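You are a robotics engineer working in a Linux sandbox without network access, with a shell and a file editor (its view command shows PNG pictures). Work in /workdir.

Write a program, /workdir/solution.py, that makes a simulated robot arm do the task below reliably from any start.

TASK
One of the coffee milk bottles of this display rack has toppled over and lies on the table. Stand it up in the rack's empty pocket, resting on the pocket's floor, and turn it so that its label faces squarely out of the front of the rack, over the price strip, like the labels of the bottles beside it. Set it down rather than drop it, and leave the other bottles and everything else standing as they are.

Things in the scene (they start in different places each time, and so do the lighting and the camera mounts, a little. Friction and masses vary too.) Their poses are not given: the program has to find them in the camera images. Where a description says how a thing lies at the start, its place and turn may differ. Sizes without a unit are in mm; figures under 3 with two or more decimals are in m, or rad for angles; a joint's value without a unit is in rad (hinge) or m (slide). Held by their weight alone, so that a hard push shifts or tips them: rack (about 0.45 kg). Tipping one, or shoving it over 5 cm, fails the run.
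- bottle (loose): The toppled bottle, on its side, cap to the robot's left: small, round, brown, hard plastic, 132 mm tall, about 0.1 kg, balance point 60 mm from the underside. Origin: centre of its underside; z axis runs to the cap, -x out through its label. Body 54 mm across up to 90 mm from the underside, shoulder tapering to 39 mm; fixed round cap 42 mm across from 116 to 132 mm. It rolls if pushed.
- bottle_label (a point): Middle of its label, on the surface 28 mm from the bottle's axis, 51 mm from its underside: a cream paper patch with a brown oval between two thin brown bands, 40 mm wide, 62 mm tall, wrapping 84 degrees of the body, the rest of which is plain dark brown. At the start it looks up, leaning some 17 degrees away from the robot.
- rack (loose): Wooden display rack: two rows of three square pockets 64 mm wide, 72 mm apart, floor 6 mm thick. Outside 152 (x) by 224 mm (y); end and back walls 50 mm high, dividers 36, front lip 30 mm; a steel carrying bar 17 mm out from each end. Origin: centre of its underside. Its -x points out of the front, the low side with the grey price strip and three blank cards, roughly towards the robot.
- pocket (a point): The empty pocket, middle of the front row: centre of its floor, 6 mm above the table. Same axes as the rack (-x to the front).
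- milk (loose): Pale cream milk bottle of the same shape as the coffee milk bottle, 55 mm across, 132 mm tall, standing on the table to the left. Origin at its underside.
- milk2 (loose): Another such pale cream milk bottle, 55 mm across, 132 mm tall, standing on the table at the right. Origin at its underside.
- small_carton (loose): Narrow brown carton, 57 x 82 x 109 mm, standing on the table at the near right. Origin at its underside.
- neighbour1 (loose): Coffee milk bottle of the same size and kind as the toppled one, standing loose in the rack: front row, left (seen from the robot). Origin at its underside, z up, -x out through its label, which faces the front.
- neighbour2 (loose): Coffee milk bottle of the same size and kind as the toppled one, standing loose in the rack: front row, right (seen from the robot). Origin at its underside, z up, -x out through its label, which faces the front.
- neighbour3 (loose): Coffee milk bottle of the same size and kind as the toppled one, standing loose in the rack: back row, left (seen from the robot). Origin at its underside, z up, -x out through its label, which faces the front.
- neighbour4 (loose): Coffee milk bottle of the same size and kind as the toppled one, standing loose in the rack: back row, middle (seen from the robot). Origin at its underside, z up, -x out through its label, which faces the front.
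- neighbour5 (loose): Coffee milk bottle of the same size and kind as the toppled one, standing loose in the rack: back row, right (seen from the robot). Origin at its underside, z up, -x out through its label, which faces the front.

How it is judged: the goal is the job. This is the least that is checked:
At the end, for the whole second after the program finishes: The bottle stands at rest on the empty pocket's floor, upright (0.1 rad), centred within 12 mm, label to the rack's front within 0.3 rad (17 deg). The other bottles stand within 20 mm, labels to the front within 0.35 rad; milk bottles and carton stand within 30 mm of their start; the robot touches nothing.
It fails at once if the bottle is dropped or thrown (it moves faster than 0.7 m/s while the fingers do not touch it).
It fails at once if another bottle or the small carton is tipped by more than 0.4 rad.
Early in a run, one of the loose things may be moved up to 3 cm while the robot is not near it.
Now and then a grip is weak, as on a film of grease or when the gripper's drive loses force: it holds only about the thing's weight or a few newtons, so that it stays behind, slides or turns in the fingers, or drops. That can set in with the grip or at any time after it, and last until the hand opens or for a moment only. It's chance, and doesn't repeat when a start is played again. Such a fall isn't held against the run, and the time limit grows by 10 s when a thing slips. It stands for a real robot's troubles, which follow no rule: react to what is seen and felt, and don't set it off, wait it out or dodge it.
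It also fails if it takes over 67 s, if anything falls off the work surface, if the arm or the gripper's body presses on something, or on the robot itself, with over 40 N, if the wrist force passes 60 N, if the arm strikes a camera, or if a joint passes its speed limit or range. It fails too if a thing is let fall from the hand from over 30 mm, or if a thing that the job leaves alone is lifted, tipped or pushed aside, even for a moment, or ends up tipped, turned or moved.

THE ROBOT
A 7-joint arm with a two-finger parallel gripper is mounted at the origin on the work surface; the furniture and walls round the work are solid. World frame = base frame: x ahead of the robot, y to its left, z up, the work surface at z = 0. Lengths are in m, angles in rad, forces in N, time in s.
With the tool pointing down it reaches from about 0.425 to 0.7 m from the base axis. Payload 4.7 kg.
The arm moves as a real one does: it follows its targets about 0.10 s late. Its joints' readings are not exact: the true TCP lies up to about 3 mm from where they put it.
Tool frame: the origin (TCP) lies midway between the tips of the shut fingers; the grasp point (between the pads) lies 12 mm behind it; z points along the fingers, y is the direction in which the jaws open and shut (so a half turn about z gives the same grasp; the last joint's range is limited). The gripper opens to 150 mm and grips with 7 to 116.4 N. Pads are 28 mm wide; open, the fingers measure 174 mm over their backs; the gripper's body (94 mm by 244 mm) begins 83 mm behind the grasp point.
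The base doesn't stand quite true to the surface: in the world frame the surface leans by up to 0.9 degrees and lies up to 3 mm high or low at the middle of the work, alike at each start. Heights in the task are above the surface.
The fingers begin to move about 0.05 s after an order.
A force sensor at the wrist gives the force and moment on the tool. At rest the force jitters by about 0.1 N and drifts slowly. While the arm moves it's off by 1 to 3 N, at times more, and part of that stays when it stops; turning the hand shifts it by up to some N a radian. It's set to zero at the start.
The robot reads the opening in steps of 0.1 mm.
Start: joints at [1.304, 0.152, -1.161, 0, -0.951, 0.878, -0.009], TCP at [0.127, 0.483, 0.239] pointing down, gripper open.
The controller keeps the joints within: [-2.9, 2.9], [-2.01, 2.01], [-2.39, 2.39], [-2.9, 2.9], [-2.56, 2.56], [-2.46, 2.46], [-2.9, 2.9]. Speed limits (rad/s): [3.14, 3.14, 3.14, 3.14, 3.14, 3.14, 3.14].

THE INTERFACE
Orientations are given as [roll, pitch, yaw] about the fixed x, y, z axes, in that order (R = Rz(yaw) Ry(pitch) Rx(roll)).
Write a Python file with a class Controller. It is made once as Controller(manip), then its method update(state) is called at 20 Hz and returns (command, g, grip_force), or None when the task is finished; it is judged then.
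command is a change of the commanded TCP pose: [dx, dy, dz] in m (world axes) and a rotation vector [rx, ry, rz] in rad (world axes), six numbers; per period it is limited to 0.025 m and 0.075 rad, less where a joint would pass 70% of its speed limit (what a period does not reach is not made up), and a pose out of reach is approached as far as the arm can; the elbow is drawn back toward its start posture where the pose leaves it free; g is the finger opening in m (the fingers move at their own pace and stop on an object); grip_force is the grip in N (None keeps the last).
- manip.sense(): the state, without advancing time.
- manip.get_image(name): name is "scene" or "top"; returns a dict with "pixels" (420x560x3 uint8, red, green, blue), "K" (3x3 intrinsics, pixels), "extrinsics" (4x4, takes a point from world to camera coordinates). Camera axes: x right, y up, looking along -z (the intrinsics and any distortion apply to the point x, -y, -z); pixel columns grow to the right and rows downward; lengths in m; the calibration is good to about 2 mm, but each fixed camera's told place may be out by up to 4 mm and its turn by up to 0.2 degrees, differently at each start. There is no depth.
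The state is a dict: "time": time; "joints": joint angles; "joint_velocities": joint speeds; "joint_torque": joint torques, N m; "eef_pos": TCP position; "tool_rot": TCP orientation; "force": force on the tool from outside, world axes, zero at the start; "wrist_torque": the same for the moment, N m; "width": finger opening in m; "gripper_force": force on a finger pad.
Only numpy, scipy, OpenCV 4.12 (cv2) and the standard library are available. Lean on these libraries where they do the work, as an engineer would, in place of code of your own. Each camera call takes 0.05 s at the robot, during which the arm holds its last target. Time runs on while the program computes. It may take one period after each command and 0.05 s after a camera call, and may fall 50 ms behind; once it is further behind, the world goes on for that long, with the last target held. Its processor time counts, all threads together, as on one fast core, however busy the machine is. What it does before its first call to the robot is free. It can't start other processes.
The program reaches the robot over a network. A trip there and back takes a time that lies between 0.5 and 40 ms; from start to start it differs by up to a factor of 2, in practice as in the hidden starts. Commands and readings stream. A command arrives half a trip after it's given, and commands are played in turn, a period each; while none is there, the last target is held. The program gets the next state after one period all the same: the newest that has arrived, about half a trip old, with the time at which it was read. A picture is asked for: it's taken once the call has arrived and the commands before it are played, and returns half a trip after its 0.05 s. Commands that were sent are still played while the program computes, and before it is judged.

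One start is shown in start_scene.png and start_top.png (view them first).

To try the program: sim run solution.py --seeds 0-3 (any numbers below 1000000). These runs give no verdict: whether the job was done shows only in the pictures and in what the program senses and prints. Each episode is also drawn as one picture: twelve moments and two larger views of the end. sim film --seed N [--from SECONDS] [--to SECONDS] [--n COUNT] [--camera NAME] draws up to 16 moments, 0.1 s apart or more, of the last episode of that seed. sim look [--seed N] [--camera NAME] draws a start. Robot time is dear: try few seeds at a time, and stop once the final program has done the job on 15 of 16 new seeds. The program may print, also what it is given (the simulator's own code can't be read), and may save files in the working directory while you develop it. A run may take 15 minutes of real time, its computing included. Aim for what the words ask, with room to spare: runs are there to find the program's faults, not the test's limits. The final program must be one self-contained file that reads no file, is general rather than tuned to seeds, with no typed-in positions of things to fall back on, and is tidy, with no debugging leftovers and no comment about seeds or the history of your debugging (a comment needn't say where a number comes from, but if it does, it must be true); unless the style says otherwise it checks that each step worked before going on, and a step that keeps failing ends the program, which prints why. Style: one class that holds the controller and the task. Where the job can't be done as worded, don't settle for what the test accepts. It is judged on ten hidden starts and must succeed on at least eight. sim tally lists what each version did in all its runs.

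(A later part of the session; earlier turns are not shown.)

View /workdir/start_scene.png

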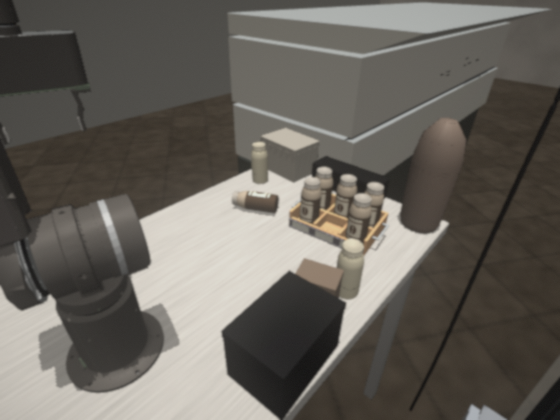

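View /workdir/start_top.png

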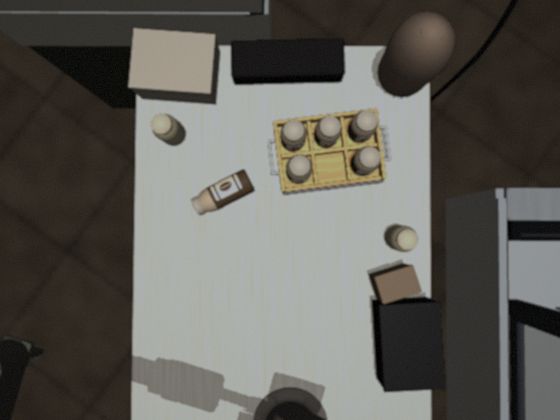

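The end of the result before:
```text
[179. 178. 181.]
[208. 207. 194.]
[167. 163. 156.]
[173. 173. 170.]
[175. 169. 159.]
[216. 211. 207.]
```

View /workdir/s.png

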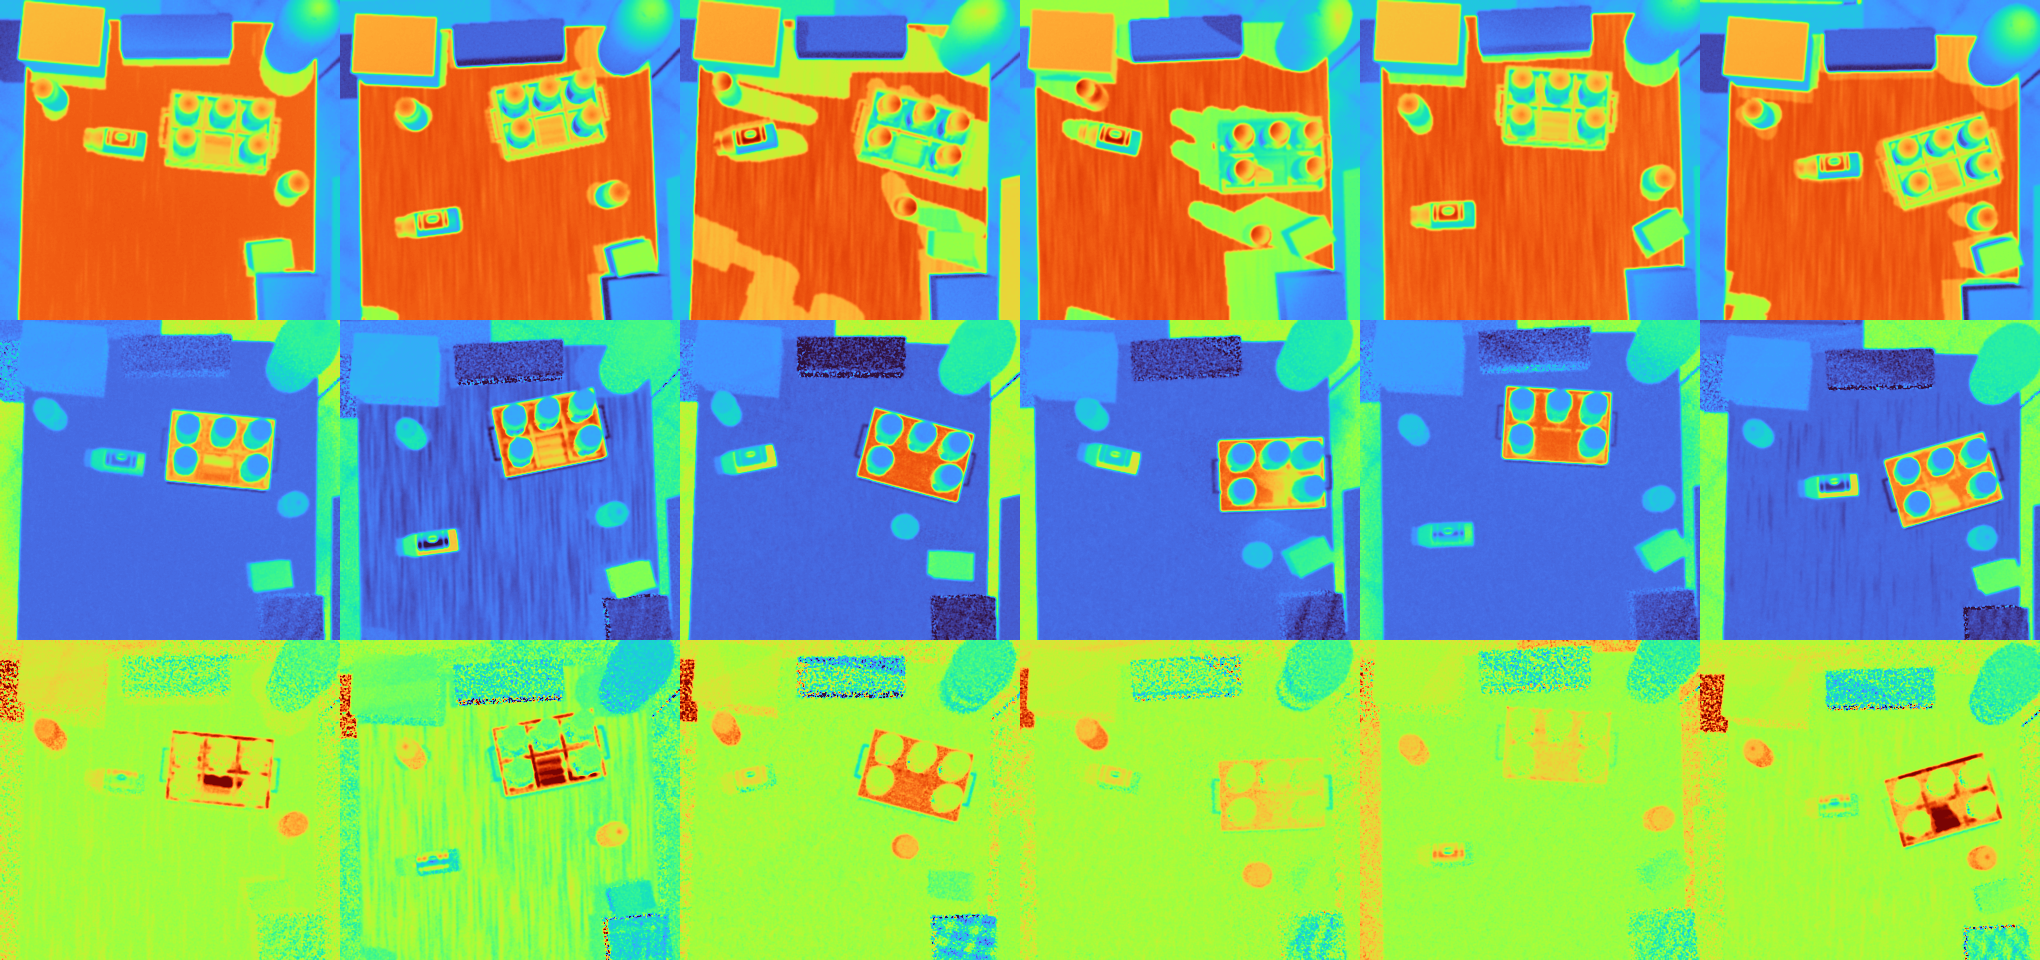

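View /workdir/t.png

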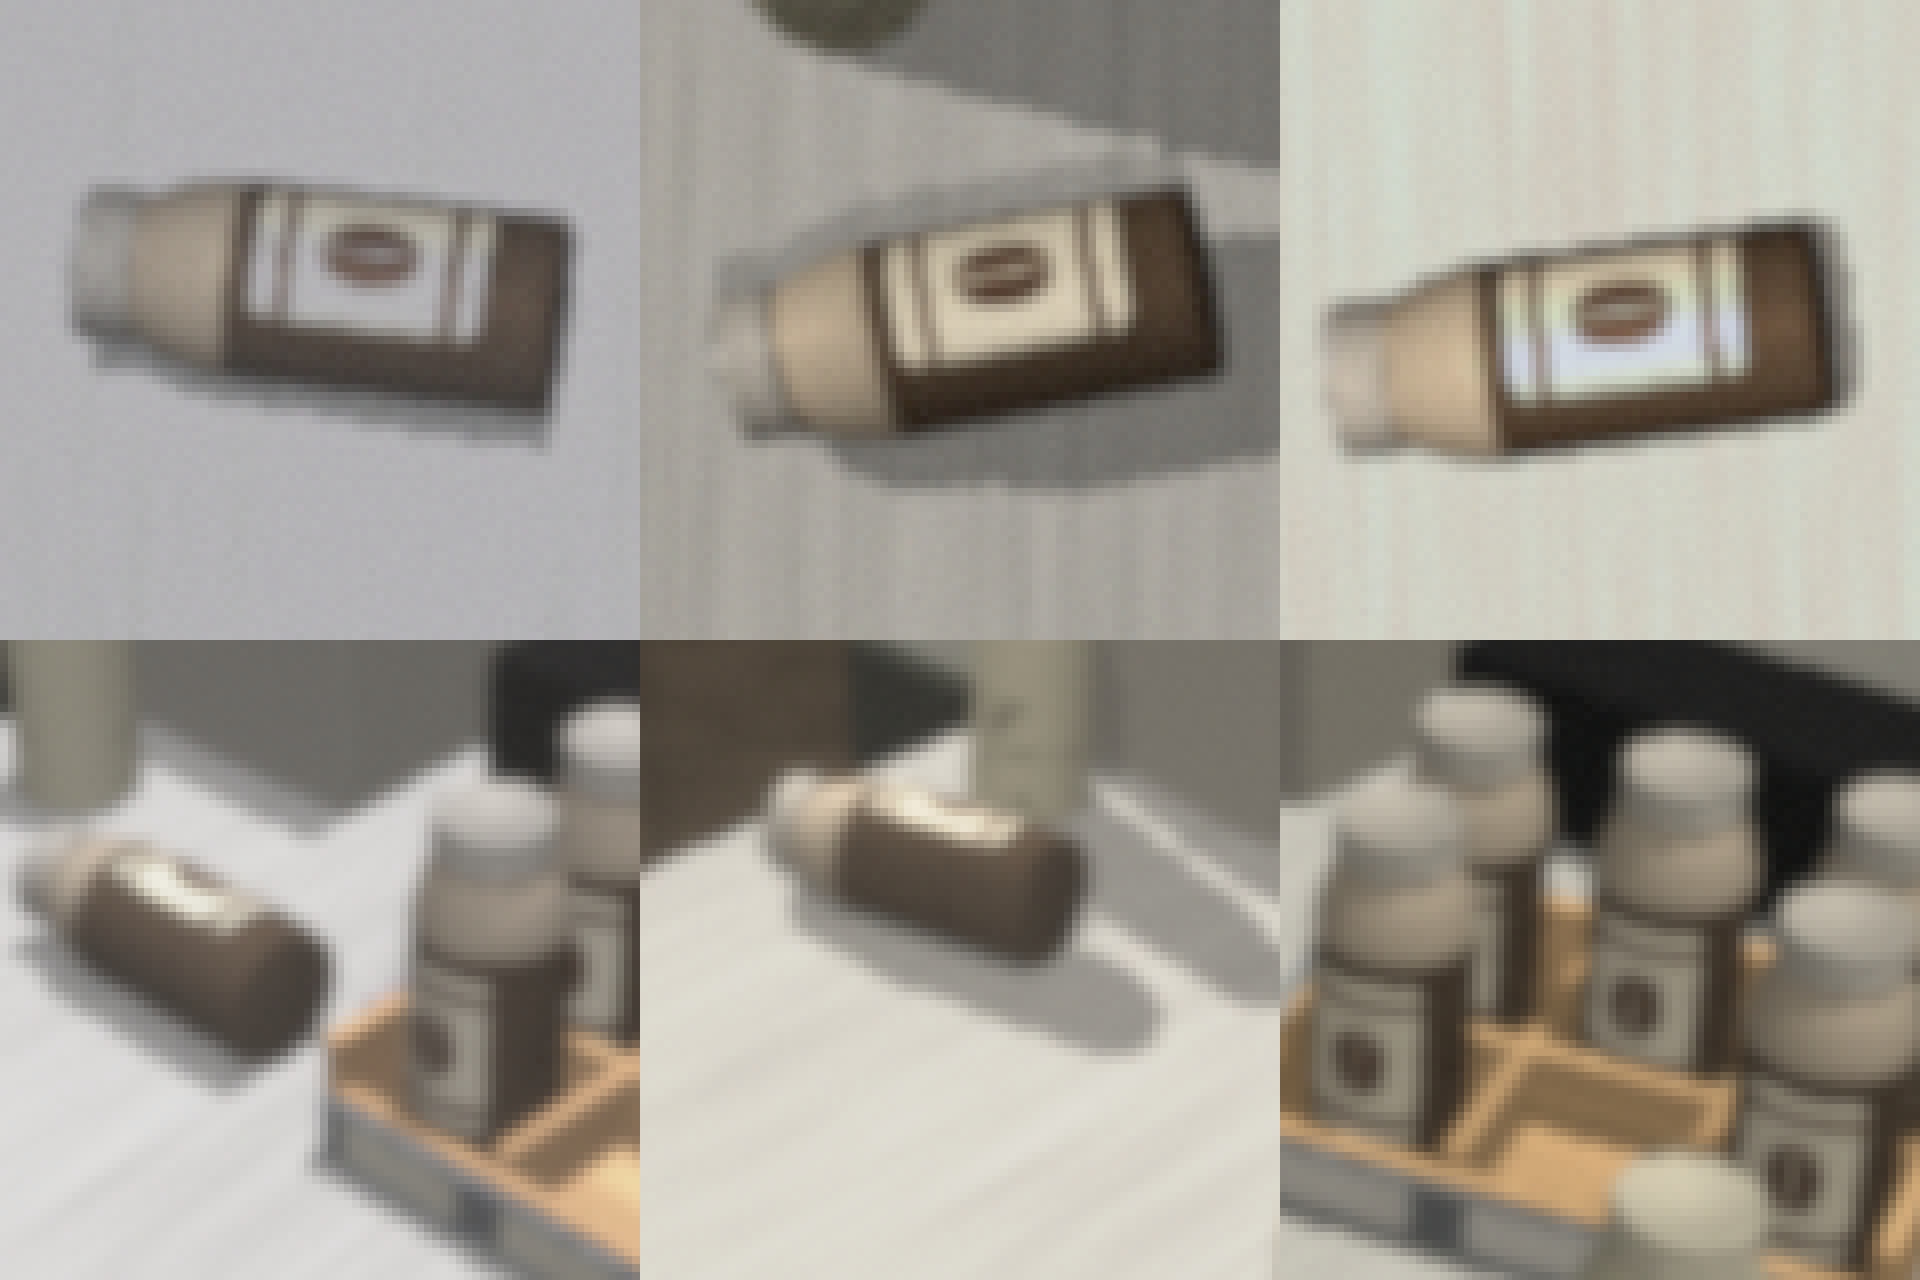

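```bash
cd /workdir; cat > p1.py <<'E'
"""Stand the toppled coffee milk bottle in the rack's empty pocket, label to the front.

The bottle is gripped round its body, stood on a free spot of the table, gripped again by
the cap from above, turned, carried in over the rack's front lip and lowered by feel.
After any mishap the arm draws back, looks again and carries on from what it finds.

A hand pose is a 6-vector: the grasp point, the swing of the tool away from pointing down
(a horizontal rotation vector) and its twist about the vertical, which is never wrapped.
A frame (bottle, rack, hand) is a 4x4 matrix that takes its points to the world.
"""
import itertools
from types import SimpleNamespace

import cv2
import numpy as np
from scipy import sparse
from scipy.ndimage import map_coordinates, uniform_filter1d
from scipy.optimize import least_squares
from scipy.spatial.transform import Rotation

cv2.setNumThreads(1)

X, Y, Z = np.eye(3)
PERIOD = 0.05

# Bottle and rack, in their own frames
BODY_RADIUS, CAP_RADIUS, BOTTLE_HEIGHT = 0.027, 0.021, 0.132
SHOULDER_Z, CAP_Z, MIDDLE_Z = 0.090, 0.116, 0.066
RACK_HALF = np.array([0.076, 0.112])
RACK_BAR = 0.021
POCKET = np.array([-0.036, 0.0, 0.006])
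POCKET_PITCH = 0.072
LIP_Z, DIVIDER_Z, WALL_Z = 0.030, 0.036, 0.050

# Hand
TIP = 0.012                 # from the grasp point to the fingertips
WRIST = 0.350               # from the grasp point back to the last bending joint
TWIST_LIMIT = 2.55          # usable part of the last joint's range
BODY_OPENING, CAP_OPENING, POCKET_OPENING = 0.086, 0.072, 0.056
GRIP_FORCE = 30.0
BODY_GRIP_Z, CAP_GRIP_Z = 0.064, 0.129

# Planning
OBSTACLE_Z = 0.138          # everything on the table is taken to be this tall
MARGIN = 0.012
TRAVEL_Z = 0.20
MAP_ORIGIN, MAP_CELL, MAP_SHAPE = np.array([-0.1, -0.6]), 0.003, (400, 470)

MISFIT_LIMIT = 0.6          # share of the bottle's picture that a good fit may leave unexplained


class Setback(Exception):
    """A step did not work; looking again may put it right."""


# ---------------------------------------------------------------- geometry

def frame(position=(0, 0, 0), rotvec=(0, 0, 0)):
    T = np.eye(4)
    T[:3, :3] = Rotation.from_rotvec(rotvec).as_matrix()
    T[:3, 3] = position
    return T


def apply(T, points):
    return np.asarray(points) @ T[:3, :3].T + T[:3, 3]


def wrap(angle):
    return (angle + np.pi) % (2 * np.pi) - np.pi


def heading(vector):
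    return np.arctan2(vector[..., 1], vector[..., 0])


def centre_of(bottle):
    return apply(bottle, MIDDLE_Z * Z)


def displaced(bottle, motion):
    """The bottle shifted by motion[:3] and turned about its middle by motion[3:]."""
    centre = centre_of(bottle)
    return frame(centre + motion[:3], motion[3:]) @ frame(-centre) @ bottle


def lying(xy, cap_heading):
    """A bottle on its side, label up, with its middle above xy."""
    return (frame([*xy, BODY_RADIUS], cap_heading * Z) @ frame(rotvec=np.pi / 2 * Y)
            @ frame(-MIDDLE_Z * Z))


def hand_rotation(pose):
    swing = Rotation.from_rotvec(pose[..., 3:6] * [1, 1, 0])
    return swing * Rotation.from_rotvec(pose[..., 5:6] * Z) * Rotation.from_rotvec(np.pi * Y)


def hand_frame(pose):
    return frame(pose[:3], hand_rotation(pose).as_rotvec())


def hand_pose(T, twist_near):
    axis = np.cross(-Z, T[:3, 2])
    swing = axis / (np.linalg.norm(axis) + 1e-12) * np.arccos(np.clip(-T[2, 2], -1, 1))
    twist = heading(Rotation.from_rotvec(-swing).apply(-T[:3, 0]))
    return np.r_[T[:3, 3], swing[:2], twist_near + wrap(twist - twist_near)]


def shifted(pose, offset):
    return pose + np.r_[offset, 0, 0, 0]


def hand_boxes(opening):
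    """Boxes (low corner, high corner) round the hand, measured from the grasp point."""
    half = opening / 2
    boxes = [((-0.033, -0.122, -0.210), (0.033, 0.122, -0.083)),
             ((-0.066, -0.018, -0.130), (-0.033, 0.018, -0.083))]
    for inner, outer, back, front in ((half, half + 0.012, -0.024, TIP),
                                      (half, half + 0.023, -0.083, -0.024)):
        boxes += [((-0.014, inner, back), (0.014, outer, front)),
                  ((-0.014, -outer, back), (0.014, -inner, front))]
    return np.array(boxes)


def box_points(low, high, step=0.022):
    axes = [np.linspace(a, b, int(np.ceil((b - a) / step)) + 1) for a, b in zip(low, high)]
    points = np.stack(np.meshgrid(*axes), -1).reshape(-1, 3)
    return points[((points == low) | (points == high)).any(1)]


def rings(radii, heights, count):
    angles = np.linspace(0, 2 * np.pi, count, endpoint=False)
    return np.array([(r * np.cos(a), r * np.sin(a), z)
                     for r, z in zip(radii, heights) for a in angles])


BOTTLE_HULL = rings([BODY_RADIUS] * 4 + [CAP_RADIUS],
                    [0, 0.033, 0.066, 0.1, BOTTLE_HEIGHT], 16)
WRIST_HULL = rings([0.04, 0.04, 0.12, 0.12], [-0.24, -0.28, 0.04 - WRIST, -0.04 - WRIST], 16)


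# ---------------------------------------------------------------- vision

def bottle_surface():
    """The bottle's skin as small patches: place, normal, area, colour relative to the table."""
    outline = np.array([(0, 0), (27, 0), (27, 90), (24.5, 104), (20.5, 116), (21, 116.1),
                        (21, 132), (0, 132)]) / 1000
    patches = []
    for start, end in zip(outline, outline[1:]):
        length = np.linalg.norm(end - start)
        rows = round(length / 0.002)
        dr, dz = (end - start) / length
        for row in range(rows):
            r, z = start + (end - start) * (row + 0.5) / rows
            count = int(np.ceil(2 * np.pi * r / 0.002))
            a = (np.arange(count) + 0.5 * (row % 2)) * 2 * np.pi / count
            c, s, one = np.cos(a), np.sin(a), np.ones(count)
            patches.append(np.c_[r * c, r * s, z * one, dz * c, dz * s, -dr * one,
                                 2 * np.pi * r * length / rows / count * one])
    points, normals, area = np.split(np.vstack(patches), [3, 6], axis=1)
    z, arc = points[:, 2], heading(-points) * BODY_RADIUS
    label = (abs(arc) < 0.0202) & (abs(z - 0.051) < 0.031)
    printed = (abs(abs(z - 0.051) - 0.022) < 0.001) | (np.hypot(arc / 0.008, (z - 0.051) / 0.012) < 1)
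    colour = np.tile([0.45, 0.35, 0.28], (len(z), 1))
    colour[label] = 1.15, 1.10, 0.98
    colour[label & printed] = 0.60, 0.47, 0.38
    colour[z > SHOULDER_Z] = 0.97, 0.87, 0.75
    colour[z > CAP_Z] = 0.92, 0.90, 0.87
    return SimpleNamespace(points=points, normals=normals, area=area[:, 0], colour=colour)


SKIN = bottle_surface()


def make_view(image):
    """A picture scaled so that the table is white, with its projection and its 'warmth':
    red minus blue over brightness, which shadows leave alone and the table lacks."""
    pixels = image["pixels"].astype(np.float32)
    sample = pixels[::4, ::4].reshape(-1, 3)
    order = np.argsort(sample.sum(1))
    pixels /= np.median(sample[order[int(0.85 * len(order)):int(0.97 * len(order))]], axis=0)
    smooth = cv2.GaussianBlur(pixels, (0, 0), 0.7)
    bright = smooth.mean(2)
    P = image["K"] @ np.diag([1, -1, -1]) @ image["extrinsics"][:3]
    return SimpleNamespace(pixels=pixels, bright=bright, P=P, focal=image["K"][0, 0],
                           warmth=(smooth[..., 0] - smooth[..., 2]) / (bright + 0.03),
                           eye=np.linalg.inv(image["extrinsics"])[:3, 3])


def project(view, points):
    h = points @ view.P[:, :3].T + view.P[:, 3]
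    return h[..., :2] / h[..., 2:]


def rays(view, pixels):
    return np.c_[pixels, np.ones(len(pixels))] @ np.linalg.inv(view.P[:, :3]).T


def on_plane(view, pixels, z):
    d = rays(view, pixels)
    return view.eye + d * (z - view.eye[2]) / d[:, 2:]


def disc(size):
    return cv2.getStructuringElement(cv2.MORPH_ELLIPSE, (size, size))


def silhouette(view, points, grow=0):
    mask = np.zeros(view.bright.shape, np.uint8)
    cv2.fillConvexPoly(mask, cv2.convexHull(project(view, points).round().astype(np.int32)), 1)
    return cv2.dilate(mask, disc(2 * grow + 1)) > 0


def blobs(mask, opening=3):
    """Outlines of the mask's blobs, largest first."""
    mask = cv2.morphologyEx(mask.astype(np.uint8), cv2.MORPH_OPEN, disc(opening))
    contours = cv2.findContours(mask, cv2.RETR_EXTERNAL, cv2.CHAIN_APPROX_NONE)[0]
    return sorted(contours, key=cv2.contourArea, reverse=True)


def long_axis(points):
    """Centre, heading and length of the smallest rectangle round points on a plane."""
    centre, (a, b), angle = cv2.minAreaRect(points[:, :2].astype(np.float32))
    return np.array(centre), np.radians(angle) + (np.pi / 2 if b > a else 0), max(a, b)


def find_table(top):
    outline = blobs((top.bright > 0.62) & (abs(top.warmth) < 0.06), 7)[0]
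    return cv2.fillConvexPoly(np.zeros(top.bright.shape, np.uint8), cv2.convexHull(outline), 1) > 0


def find_rack(top, table):
    """Fit the rack's outline to that of the wood; None if it is not in full view."""
    wood = (top.warmth > 0.42) & (top.bright > 0.3) & table
    found = blobs(cv2.morphologyEx(wood.astype(np.uint8), cv2.MORPH_CLOSE, disc(5)), 1)
    if not found or len(found[0]) < 100:
        return None
    outline = found[0][:, 0].astype(float)
    centre, along, _ = long_axis(on_plane(top, outline, DIVIDER_Z))
    corners = np.array([(x * RACK_HALF[0], side * RACK_HALF[1], z) for side in (-1, 1)
                        for x, z in ((-1, LIP_Z), (-1, WALL_Z), (1, WALL_Z), (1, 0), (-0.9, 0))])

    def gaps(x):
        hull = project(top, apply(frame([x[0], x[1], 0], x[2] * Z), corners))
        hull = hull[cv2.convexHull(hull.astype(np.float32), returnPoints=False)[:, 0]]
        edges = np.roll(hull, -1, 0) - hull
        normals = edges[:, ::-1] * [1, -1] / np.linalg.norm(edges, axis=1)[:, None]
        return (outline @ normals.T - (hull * normals).sum(1)).max(1) - x[3]

    fit = least_squares(gaps, [*centre, along % np.pi - np.pi / 2, 0], loss="cauchy",
                        f_scale=0.6, x_scale=[0.002, 0.002, 0.02, 1])
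    if (abs(fit.fun) < 1.2).sum() < 170 or abs(fit.x[3]) > 1.5:
        return None
    return frame([*fit.x[:2], 0], fit.x[2] * Z)


def rack_boxes():
    """Boxes round the front lip and the five bottles that stand in the rack."""
    boxes = [((-RACK_HALF[0] - 0.003, -RACK_HALF[1], 0), (-0.068, RACK_HALF[1], LIP_Z))]
    for row, column in ((0, -1), (0, 1), (1, -1), (1, 0), (1, 1)):
        foot = POCKET + POCKET_PITCH * np.array([row, column, 0])
        boxes.append((foot - (0.024, 0.024, 0), foot + (0.024, 0.024, BOTTLE_HEIGHT)))
    return np.array(boxes)


def depth_to_boxes(view, pixels, solids):
    """Depth at which each pixel's ray first meets one of the solids (frame, boxes)."""
    depth = np.full(len(pixels), np.inf)
    for T, boxes in solids:
        eye, d = apply(np.linalg.inv(T), view.eye), rays(view, pixels) @ T[:3, :3]
        for low, high in boxes:
            a, b = (low - 0.004 - eye) / d, (high + 0.004 - eye) / d
            enter, leave = np.minimum(a, b).max(1), np.maximum(a, b).min(1)
            depth = np.where(enter < leave, np.minimum(depth, enter), depth)
    return depth


def draw_bottle(view, bottle, corner, shape, values):
    """Draw per-patch values into a window of the view, blurred as the lens blurs them."""
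    sight = apply(np.linalg.inv(bottle), view.eye) - SKIN.points
    facing = np.einsum("ij,ij->i", sight, SKIN.normals)
    seen = np.flatnonzero(facing > 0)
    h = apply(view.P @ bottle, SKIN.points[seen])
    size = SKIN.area[seen] * facing[seen] * view.focal ** 2 / h[:, 2] ** 3
    uv = np.clip(h[:, :2] / h[:, 2:] - corner, 0, np.array(shape[::-1]) - 1.001)
    cell = uv.astype(int)
    u, v = (uv - cell).T
    weights = np.c_[(1 - u) * (1 - v), u * (1 - v), (1 - u) * v, u * v] * size[:, None]
    index = (cell[:, 1] * shape[1] + cell[:, 0])[:, None] + [0, 1, shape[1], shape[1] + 1]
    spread = sparse.csc_matrix((weights.ravel(), index.ravel(), 4 * np.arange(len(seen) + 1)),
                               shape=(shape[0] * shape[1], len(seen)))
    picture = cv2.GaussianBlur((spread @ values[seen]).reshape(*shape, -1), (5, 5), 0.75)
    return picture.reshape(shape[0] * shape[1], -1)


def compare_bottle(view, bottle, solids):
    """Set up the comparison of a drawn bottle with the picture, near the given frame.

    Returns a function from frame to pixel errors, and the misfit at the given frame.
    Backdrop and shading are taken from the picture; what the solids hide is left out.
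    """
    outline = project(view, apply(bottle, BOTTLE_HULL))
    corner = np.maximum(outline.min(0).astype(int) - 9, 0)
    window = view.pixels[corner[1]:max(0, int(outline[:, 1].max()) + 10),
                         corner[0]:max(0, int(outline[:, 0].max()) + 10)]
    shape = window.shape[:2]
    if min(shape) < 20:
        return lambda T: np.zeros(0), np.inf
    normals = SKIN.normals @ bottle[:3, :3].T
    light = np.c_[np.ones(len(normals)), normals, np.maximum(normals[:, 2], 0) ** 2]
    lit = light[:, :, None] * SKIN.colour[:, None, :]
    drawn = draw_bottle(view, bottle, corner, shape, np.c_[light[:, 0], lit.reshape(len(lit), -1)])
    cover = drawn[:, 0]
    inside = (cover > 0.5).reshape(shape).astype(np.uint8)
    grid = np.mgrid[:shape[0], :shape[1]].reshape(2, -1)[::-1].T + corner
    depth = view.P[2] @ np.r_[centre_of(bottle), 1]
    open_ = depth_to_boxes(view, grid, solids) > depth - 0.005
    outside = ((cv2.dilate(inside, disc(5)) == 0) & open_.reshape(shape)).astype(np.float32)
    blurred = cv2.GaussianBlur(np.dstack([window * outside[..., None], outside]), (0, 0), 1.6)
    backdrop = (blurred[..., :3] / (blurred[..., 3:] + 1e-9)).reshape(-1, 3)
    used = (cv2.dilate(inside, disc(7)).ravel() > 0) & open_
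    if cover[used].sum() < 0.25 * cover.sum():
        return lambda T: np.zeros(0), np.inf
    backdrop, cover = backdrop[used], cover[used, None]
    contrast = window.reshape(-1, 3)[used] - backdrop

    terms = np.dstack([drawn[used, 1:].reshape(len(cover), -1, 3).transpose(0, 2, 1),
                       np.repeat(cover, 3, 1)]).reshape(contrast.size, -1)
    usual = np.array([0.7, 0, 0, 0.2, 0.1, 0])
    stiffness = np.diag([1, 1, 1, 1, 1, 12.0])
    gains = usual + np.linalg.solve(terms.T @ terms + stiffness ** 2,
                                    terms.T @ ((contrast + cover * backdrop).ravel() - terms @ usual))
    values = np.c_[light[:, 0], np.einsum("ijk,j->ik", lit, gains[:-1]) + gains[-1]]

    def stress_warmth(rgb):
        return np.r_[rgb.mean(1), 2 * (rgb[:, 0] - rgb[:, 2])]

    def errors(T):
        picture = draw_bottle(view, T, corner, shape, values)[used]
        return stress_warmth(picture[:, 1:] - picture[:, :1] * backdrop - contrast)

    left = (terms @ gains).reshape(-1, 3) - cover * backdrop - contrast
    return errors, abs(stress_warmth(left)).sum() / abs(stress_warmth(contrast)).sum()


def misfit(views, bottle, solids):
    scores = [compare_bottle(view, bottle, solids)[1] for view in views]
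    return np.mean([score for score in scores if np.isfinite(score)] or [np.inf])


def fit_bottle(view, bottle, shifts, turns, solids, rounds=3):
    """Refine the bottle's frame along the given shift directions and about the turn axes."""
    motions = np.array([np.r_[0.002 * s, 0, 0, 0] for s in shifts]
                       + [np.r_[0, 0, 0, 0.05 * t] for t in turns])
    for _ in range(rounds):
        errors, score = compare_bottle(view, bottle, solids)
        if not np.isfinite(score):
            break
        step = least_squares(lambda x: np.r_[errors(displaced(bottle, x @ motions)), 0.05 * x],
                             np.zeros(len(motions)), loss="soft_l1", f_scale=0.1,
                             x_scale=3.0, max_nfev=3).x
        bottle = displaced(bottle, step @ motions)
        if abs(step).max() < 0.15:
            break
    return bottle


def find_label(views, bottle, solids):
    """The bottle turned about its axis to where the label best matches the pictures."""
    options = [bottle @ frame(rotvec=a * Z) for a in np.arange(12) * np.pi / 6]
    return min(options, key=lambda T: misfit(views, T, solids))


def find_bottle(top, scene, mask, solids):
    """Search the masked part of the top view for the bottle, lying or standing."""
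    guesses = []
    warm = cv2.morphologyEx(((top.warmth > 0.11) & mask).astype(np.uint8), cv2.MORPH_CLOSE, disc(5))
    for outline in blobs(warm, 5):
        if not 250 < cv2.contourArea(outline) < 2200:
            continue
        pixels = outline[:, 0].astype(float)
        centre, along, length = long_axis(on_plane(top, pixels, BODY_RADIUS))
        if length < 0.1:
            guesses.append(frame([*long_axis(on_plane(top, pixels, MIDDLE_Z))[0], 0]))
        if length > 0.085:
            guesses += [lying(centre, a) @ frame((MIDDLE_Z - length / 2) * Z)
                        for a in (along, along + np.pi)]
    results = []
    for guess in guesses:
        guess = min((guess @ frame(rotvec=a * Z) for a in np.arange(4) * np.pi / 2),
                    key=lambda T: misfit([top], T, solids))
        results.append((misfit([top, scene], guess, solids), guess))
    fits = []
    for _, guess in sorted(results, key=lambda r: r[0])[:3]:
        turns = [Z] if guess[2, 2] < 0.5 else []
        bottle = fit_bottle(top, guess, [X, Y], turns, solids, 2)
        bottle = find_label([top, scene], bottle, solids)
        bottle = fit_bottle(top, bottle, [X, Y], turns and [Z, bottle[:3, 2]], solids)
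        fits.append((misfit([top, scene], bottle, solids), bottle))
        if fits[-1][0] < 0.6 * MISFIT_LIMIT:
            break
    return fits, sorted(r[0] for r in results)
E
cat > t1.py <<'E'
from p1 import *
import pickle,glob,time
np.set_printoptions(precision=3,suppress=True,linewidth=170)
T=[]
for f in sorted(glob.glob('data/*.pkl')):
    d=pickle.load(open(f,'rb'));t0=time.process_time()
    top,sc=make_view(d['top'][0]),make_view(d['scene'][0])
    tab=find_table(top);rack=find_rack(top,tab);t1=time.process_time()
    a=d['top'][0]['pixels'][...,::-1].copy()
    cv2.drawContours(a,blobs(tab),-1,(255,0,0))
    ob=((top.warmth>.06)|(top.bright<.36))&tab
    cv2.drawContours(a,blobs(ob,5),-1,(0,0,255))
    if rack is None: print(f,'NO RACK');T.append(a[20:420,110:460]);continue
    rm=silhouette(top,apply(rack,box_points((-.076,-.112,0),(.076,.112,.05))),2)|silhouette(top,apply(rack,box_points((-.06,-.1,0),(.06,.1,.138))),2)
    fits,rs=find_bottle(top,sc,tab&~rm,[(rack,rack_boxes())]);t2=time.process_time()
    s,b=min(fits,key=lambda r:r[0])
    lab=-b[:3,0]; side=np.cross(b[:3,2],Z)
    b2=fit_bottle(sc,b,[X,Y],[Z,b[:3,2]],[])
    print(f,'%.2f %.2f'%(t1-t0,t2-t1),rack[:2,3],'%.0f'%np.degrees(heading(rack[:3,0])),centre_of(b)[:2],'%.0f lean %.1f'%(np.degrees(heading(b[:3,2])),np.degrees(np.arctan2(lab@side,lab[2]))),np.array([x[0] for x in fits]),np.array(rs[:4]),'%.2f %.2f'%(misfit([top],b,[]),misfit([sc],b2,[])),(centre_of(b2)-centre_of(b))[:2]*1000,np.degrees(Rotation.from_matrix((np.linalg.inv(b)@b2)[:3,:3]).as_rotvec()).round(1))
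    cv2.drawContours(a,blobs(silhouette(top,apply(b,BOTTLE_HULL))),-1,(0,255,0))
    T.append(a[20:420,110:460])
cv2.imwrite('s.png',np.vstack([np.hstack(T[k:k+6]) for k in (0,6,12,18)]))
E
OMP_NUM_THREADS=1 python3 t1.py
```

View /workdir/s.png

```text
data/s0.pkl NO RACK
data/s1.pkl 0.02 0.38 [ 0.58  -0.063] 15 [0.552 0.249] 85 lean 20.2 [0.241] [0.312 0.404 0.539 0.552] 0.16 0.25 [ 1.526 -7.11 ] [ 1.6 -0.6 -1.6]
data/s2.pkl NO RACK
data/s3.pkl 0.02 0.34 [0.567 0.024] -14 [ 0.448 -0.208] 0 lean 180.0 [0.357] [0.328 0.352 0.399 0.526] 0.31 0.29 [-2.822  5.69 ] [ 0.   0.  23.1]
data/s4.pkl NO RACK
data/s5.pkl NO RACK
data/t10386.pkl NO RACK
data/t10523.pkl NO RACK
data/t12679.pkl NO RACK
data/t19637.pkl NO RACK
data/t38205.pkl NO RACK
data/t3883.pkl 0.02 0.30 [ 0.622 -0.123] -9 [ 0.41  -0.235] 0 lean 180.0 [0.249] [0.253 0.294 0.333 0.684] 0.22 0.25 [-3.854 -0.948] [0.  0.  4.9]
data/t41913.pkl NO RACK
data/t42651.pkl NO RACK
data/t55827.pkl 0.02 0.30 [ 0.489 -0.115] -15 [0.624 0.289] 0 lean 180.0 [0.285] [0.314 0.316 0.444 0.553] 0.23 0.27 [-9.33  -7.736] [ 0.   0.  -0.5]
data/t60873.pkl NO RACK
data/t61972.pkl NO RACK
data/t63326.pkl NO RACK
data/t63406.pkl NO RACK
data/t65222.pkl NO RACK
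data/t688.pkl NO RACK
data/t81655.pkl NO RACK
data/t89287.pkl NO RACK
data/t92439.pkl NO RACK
```

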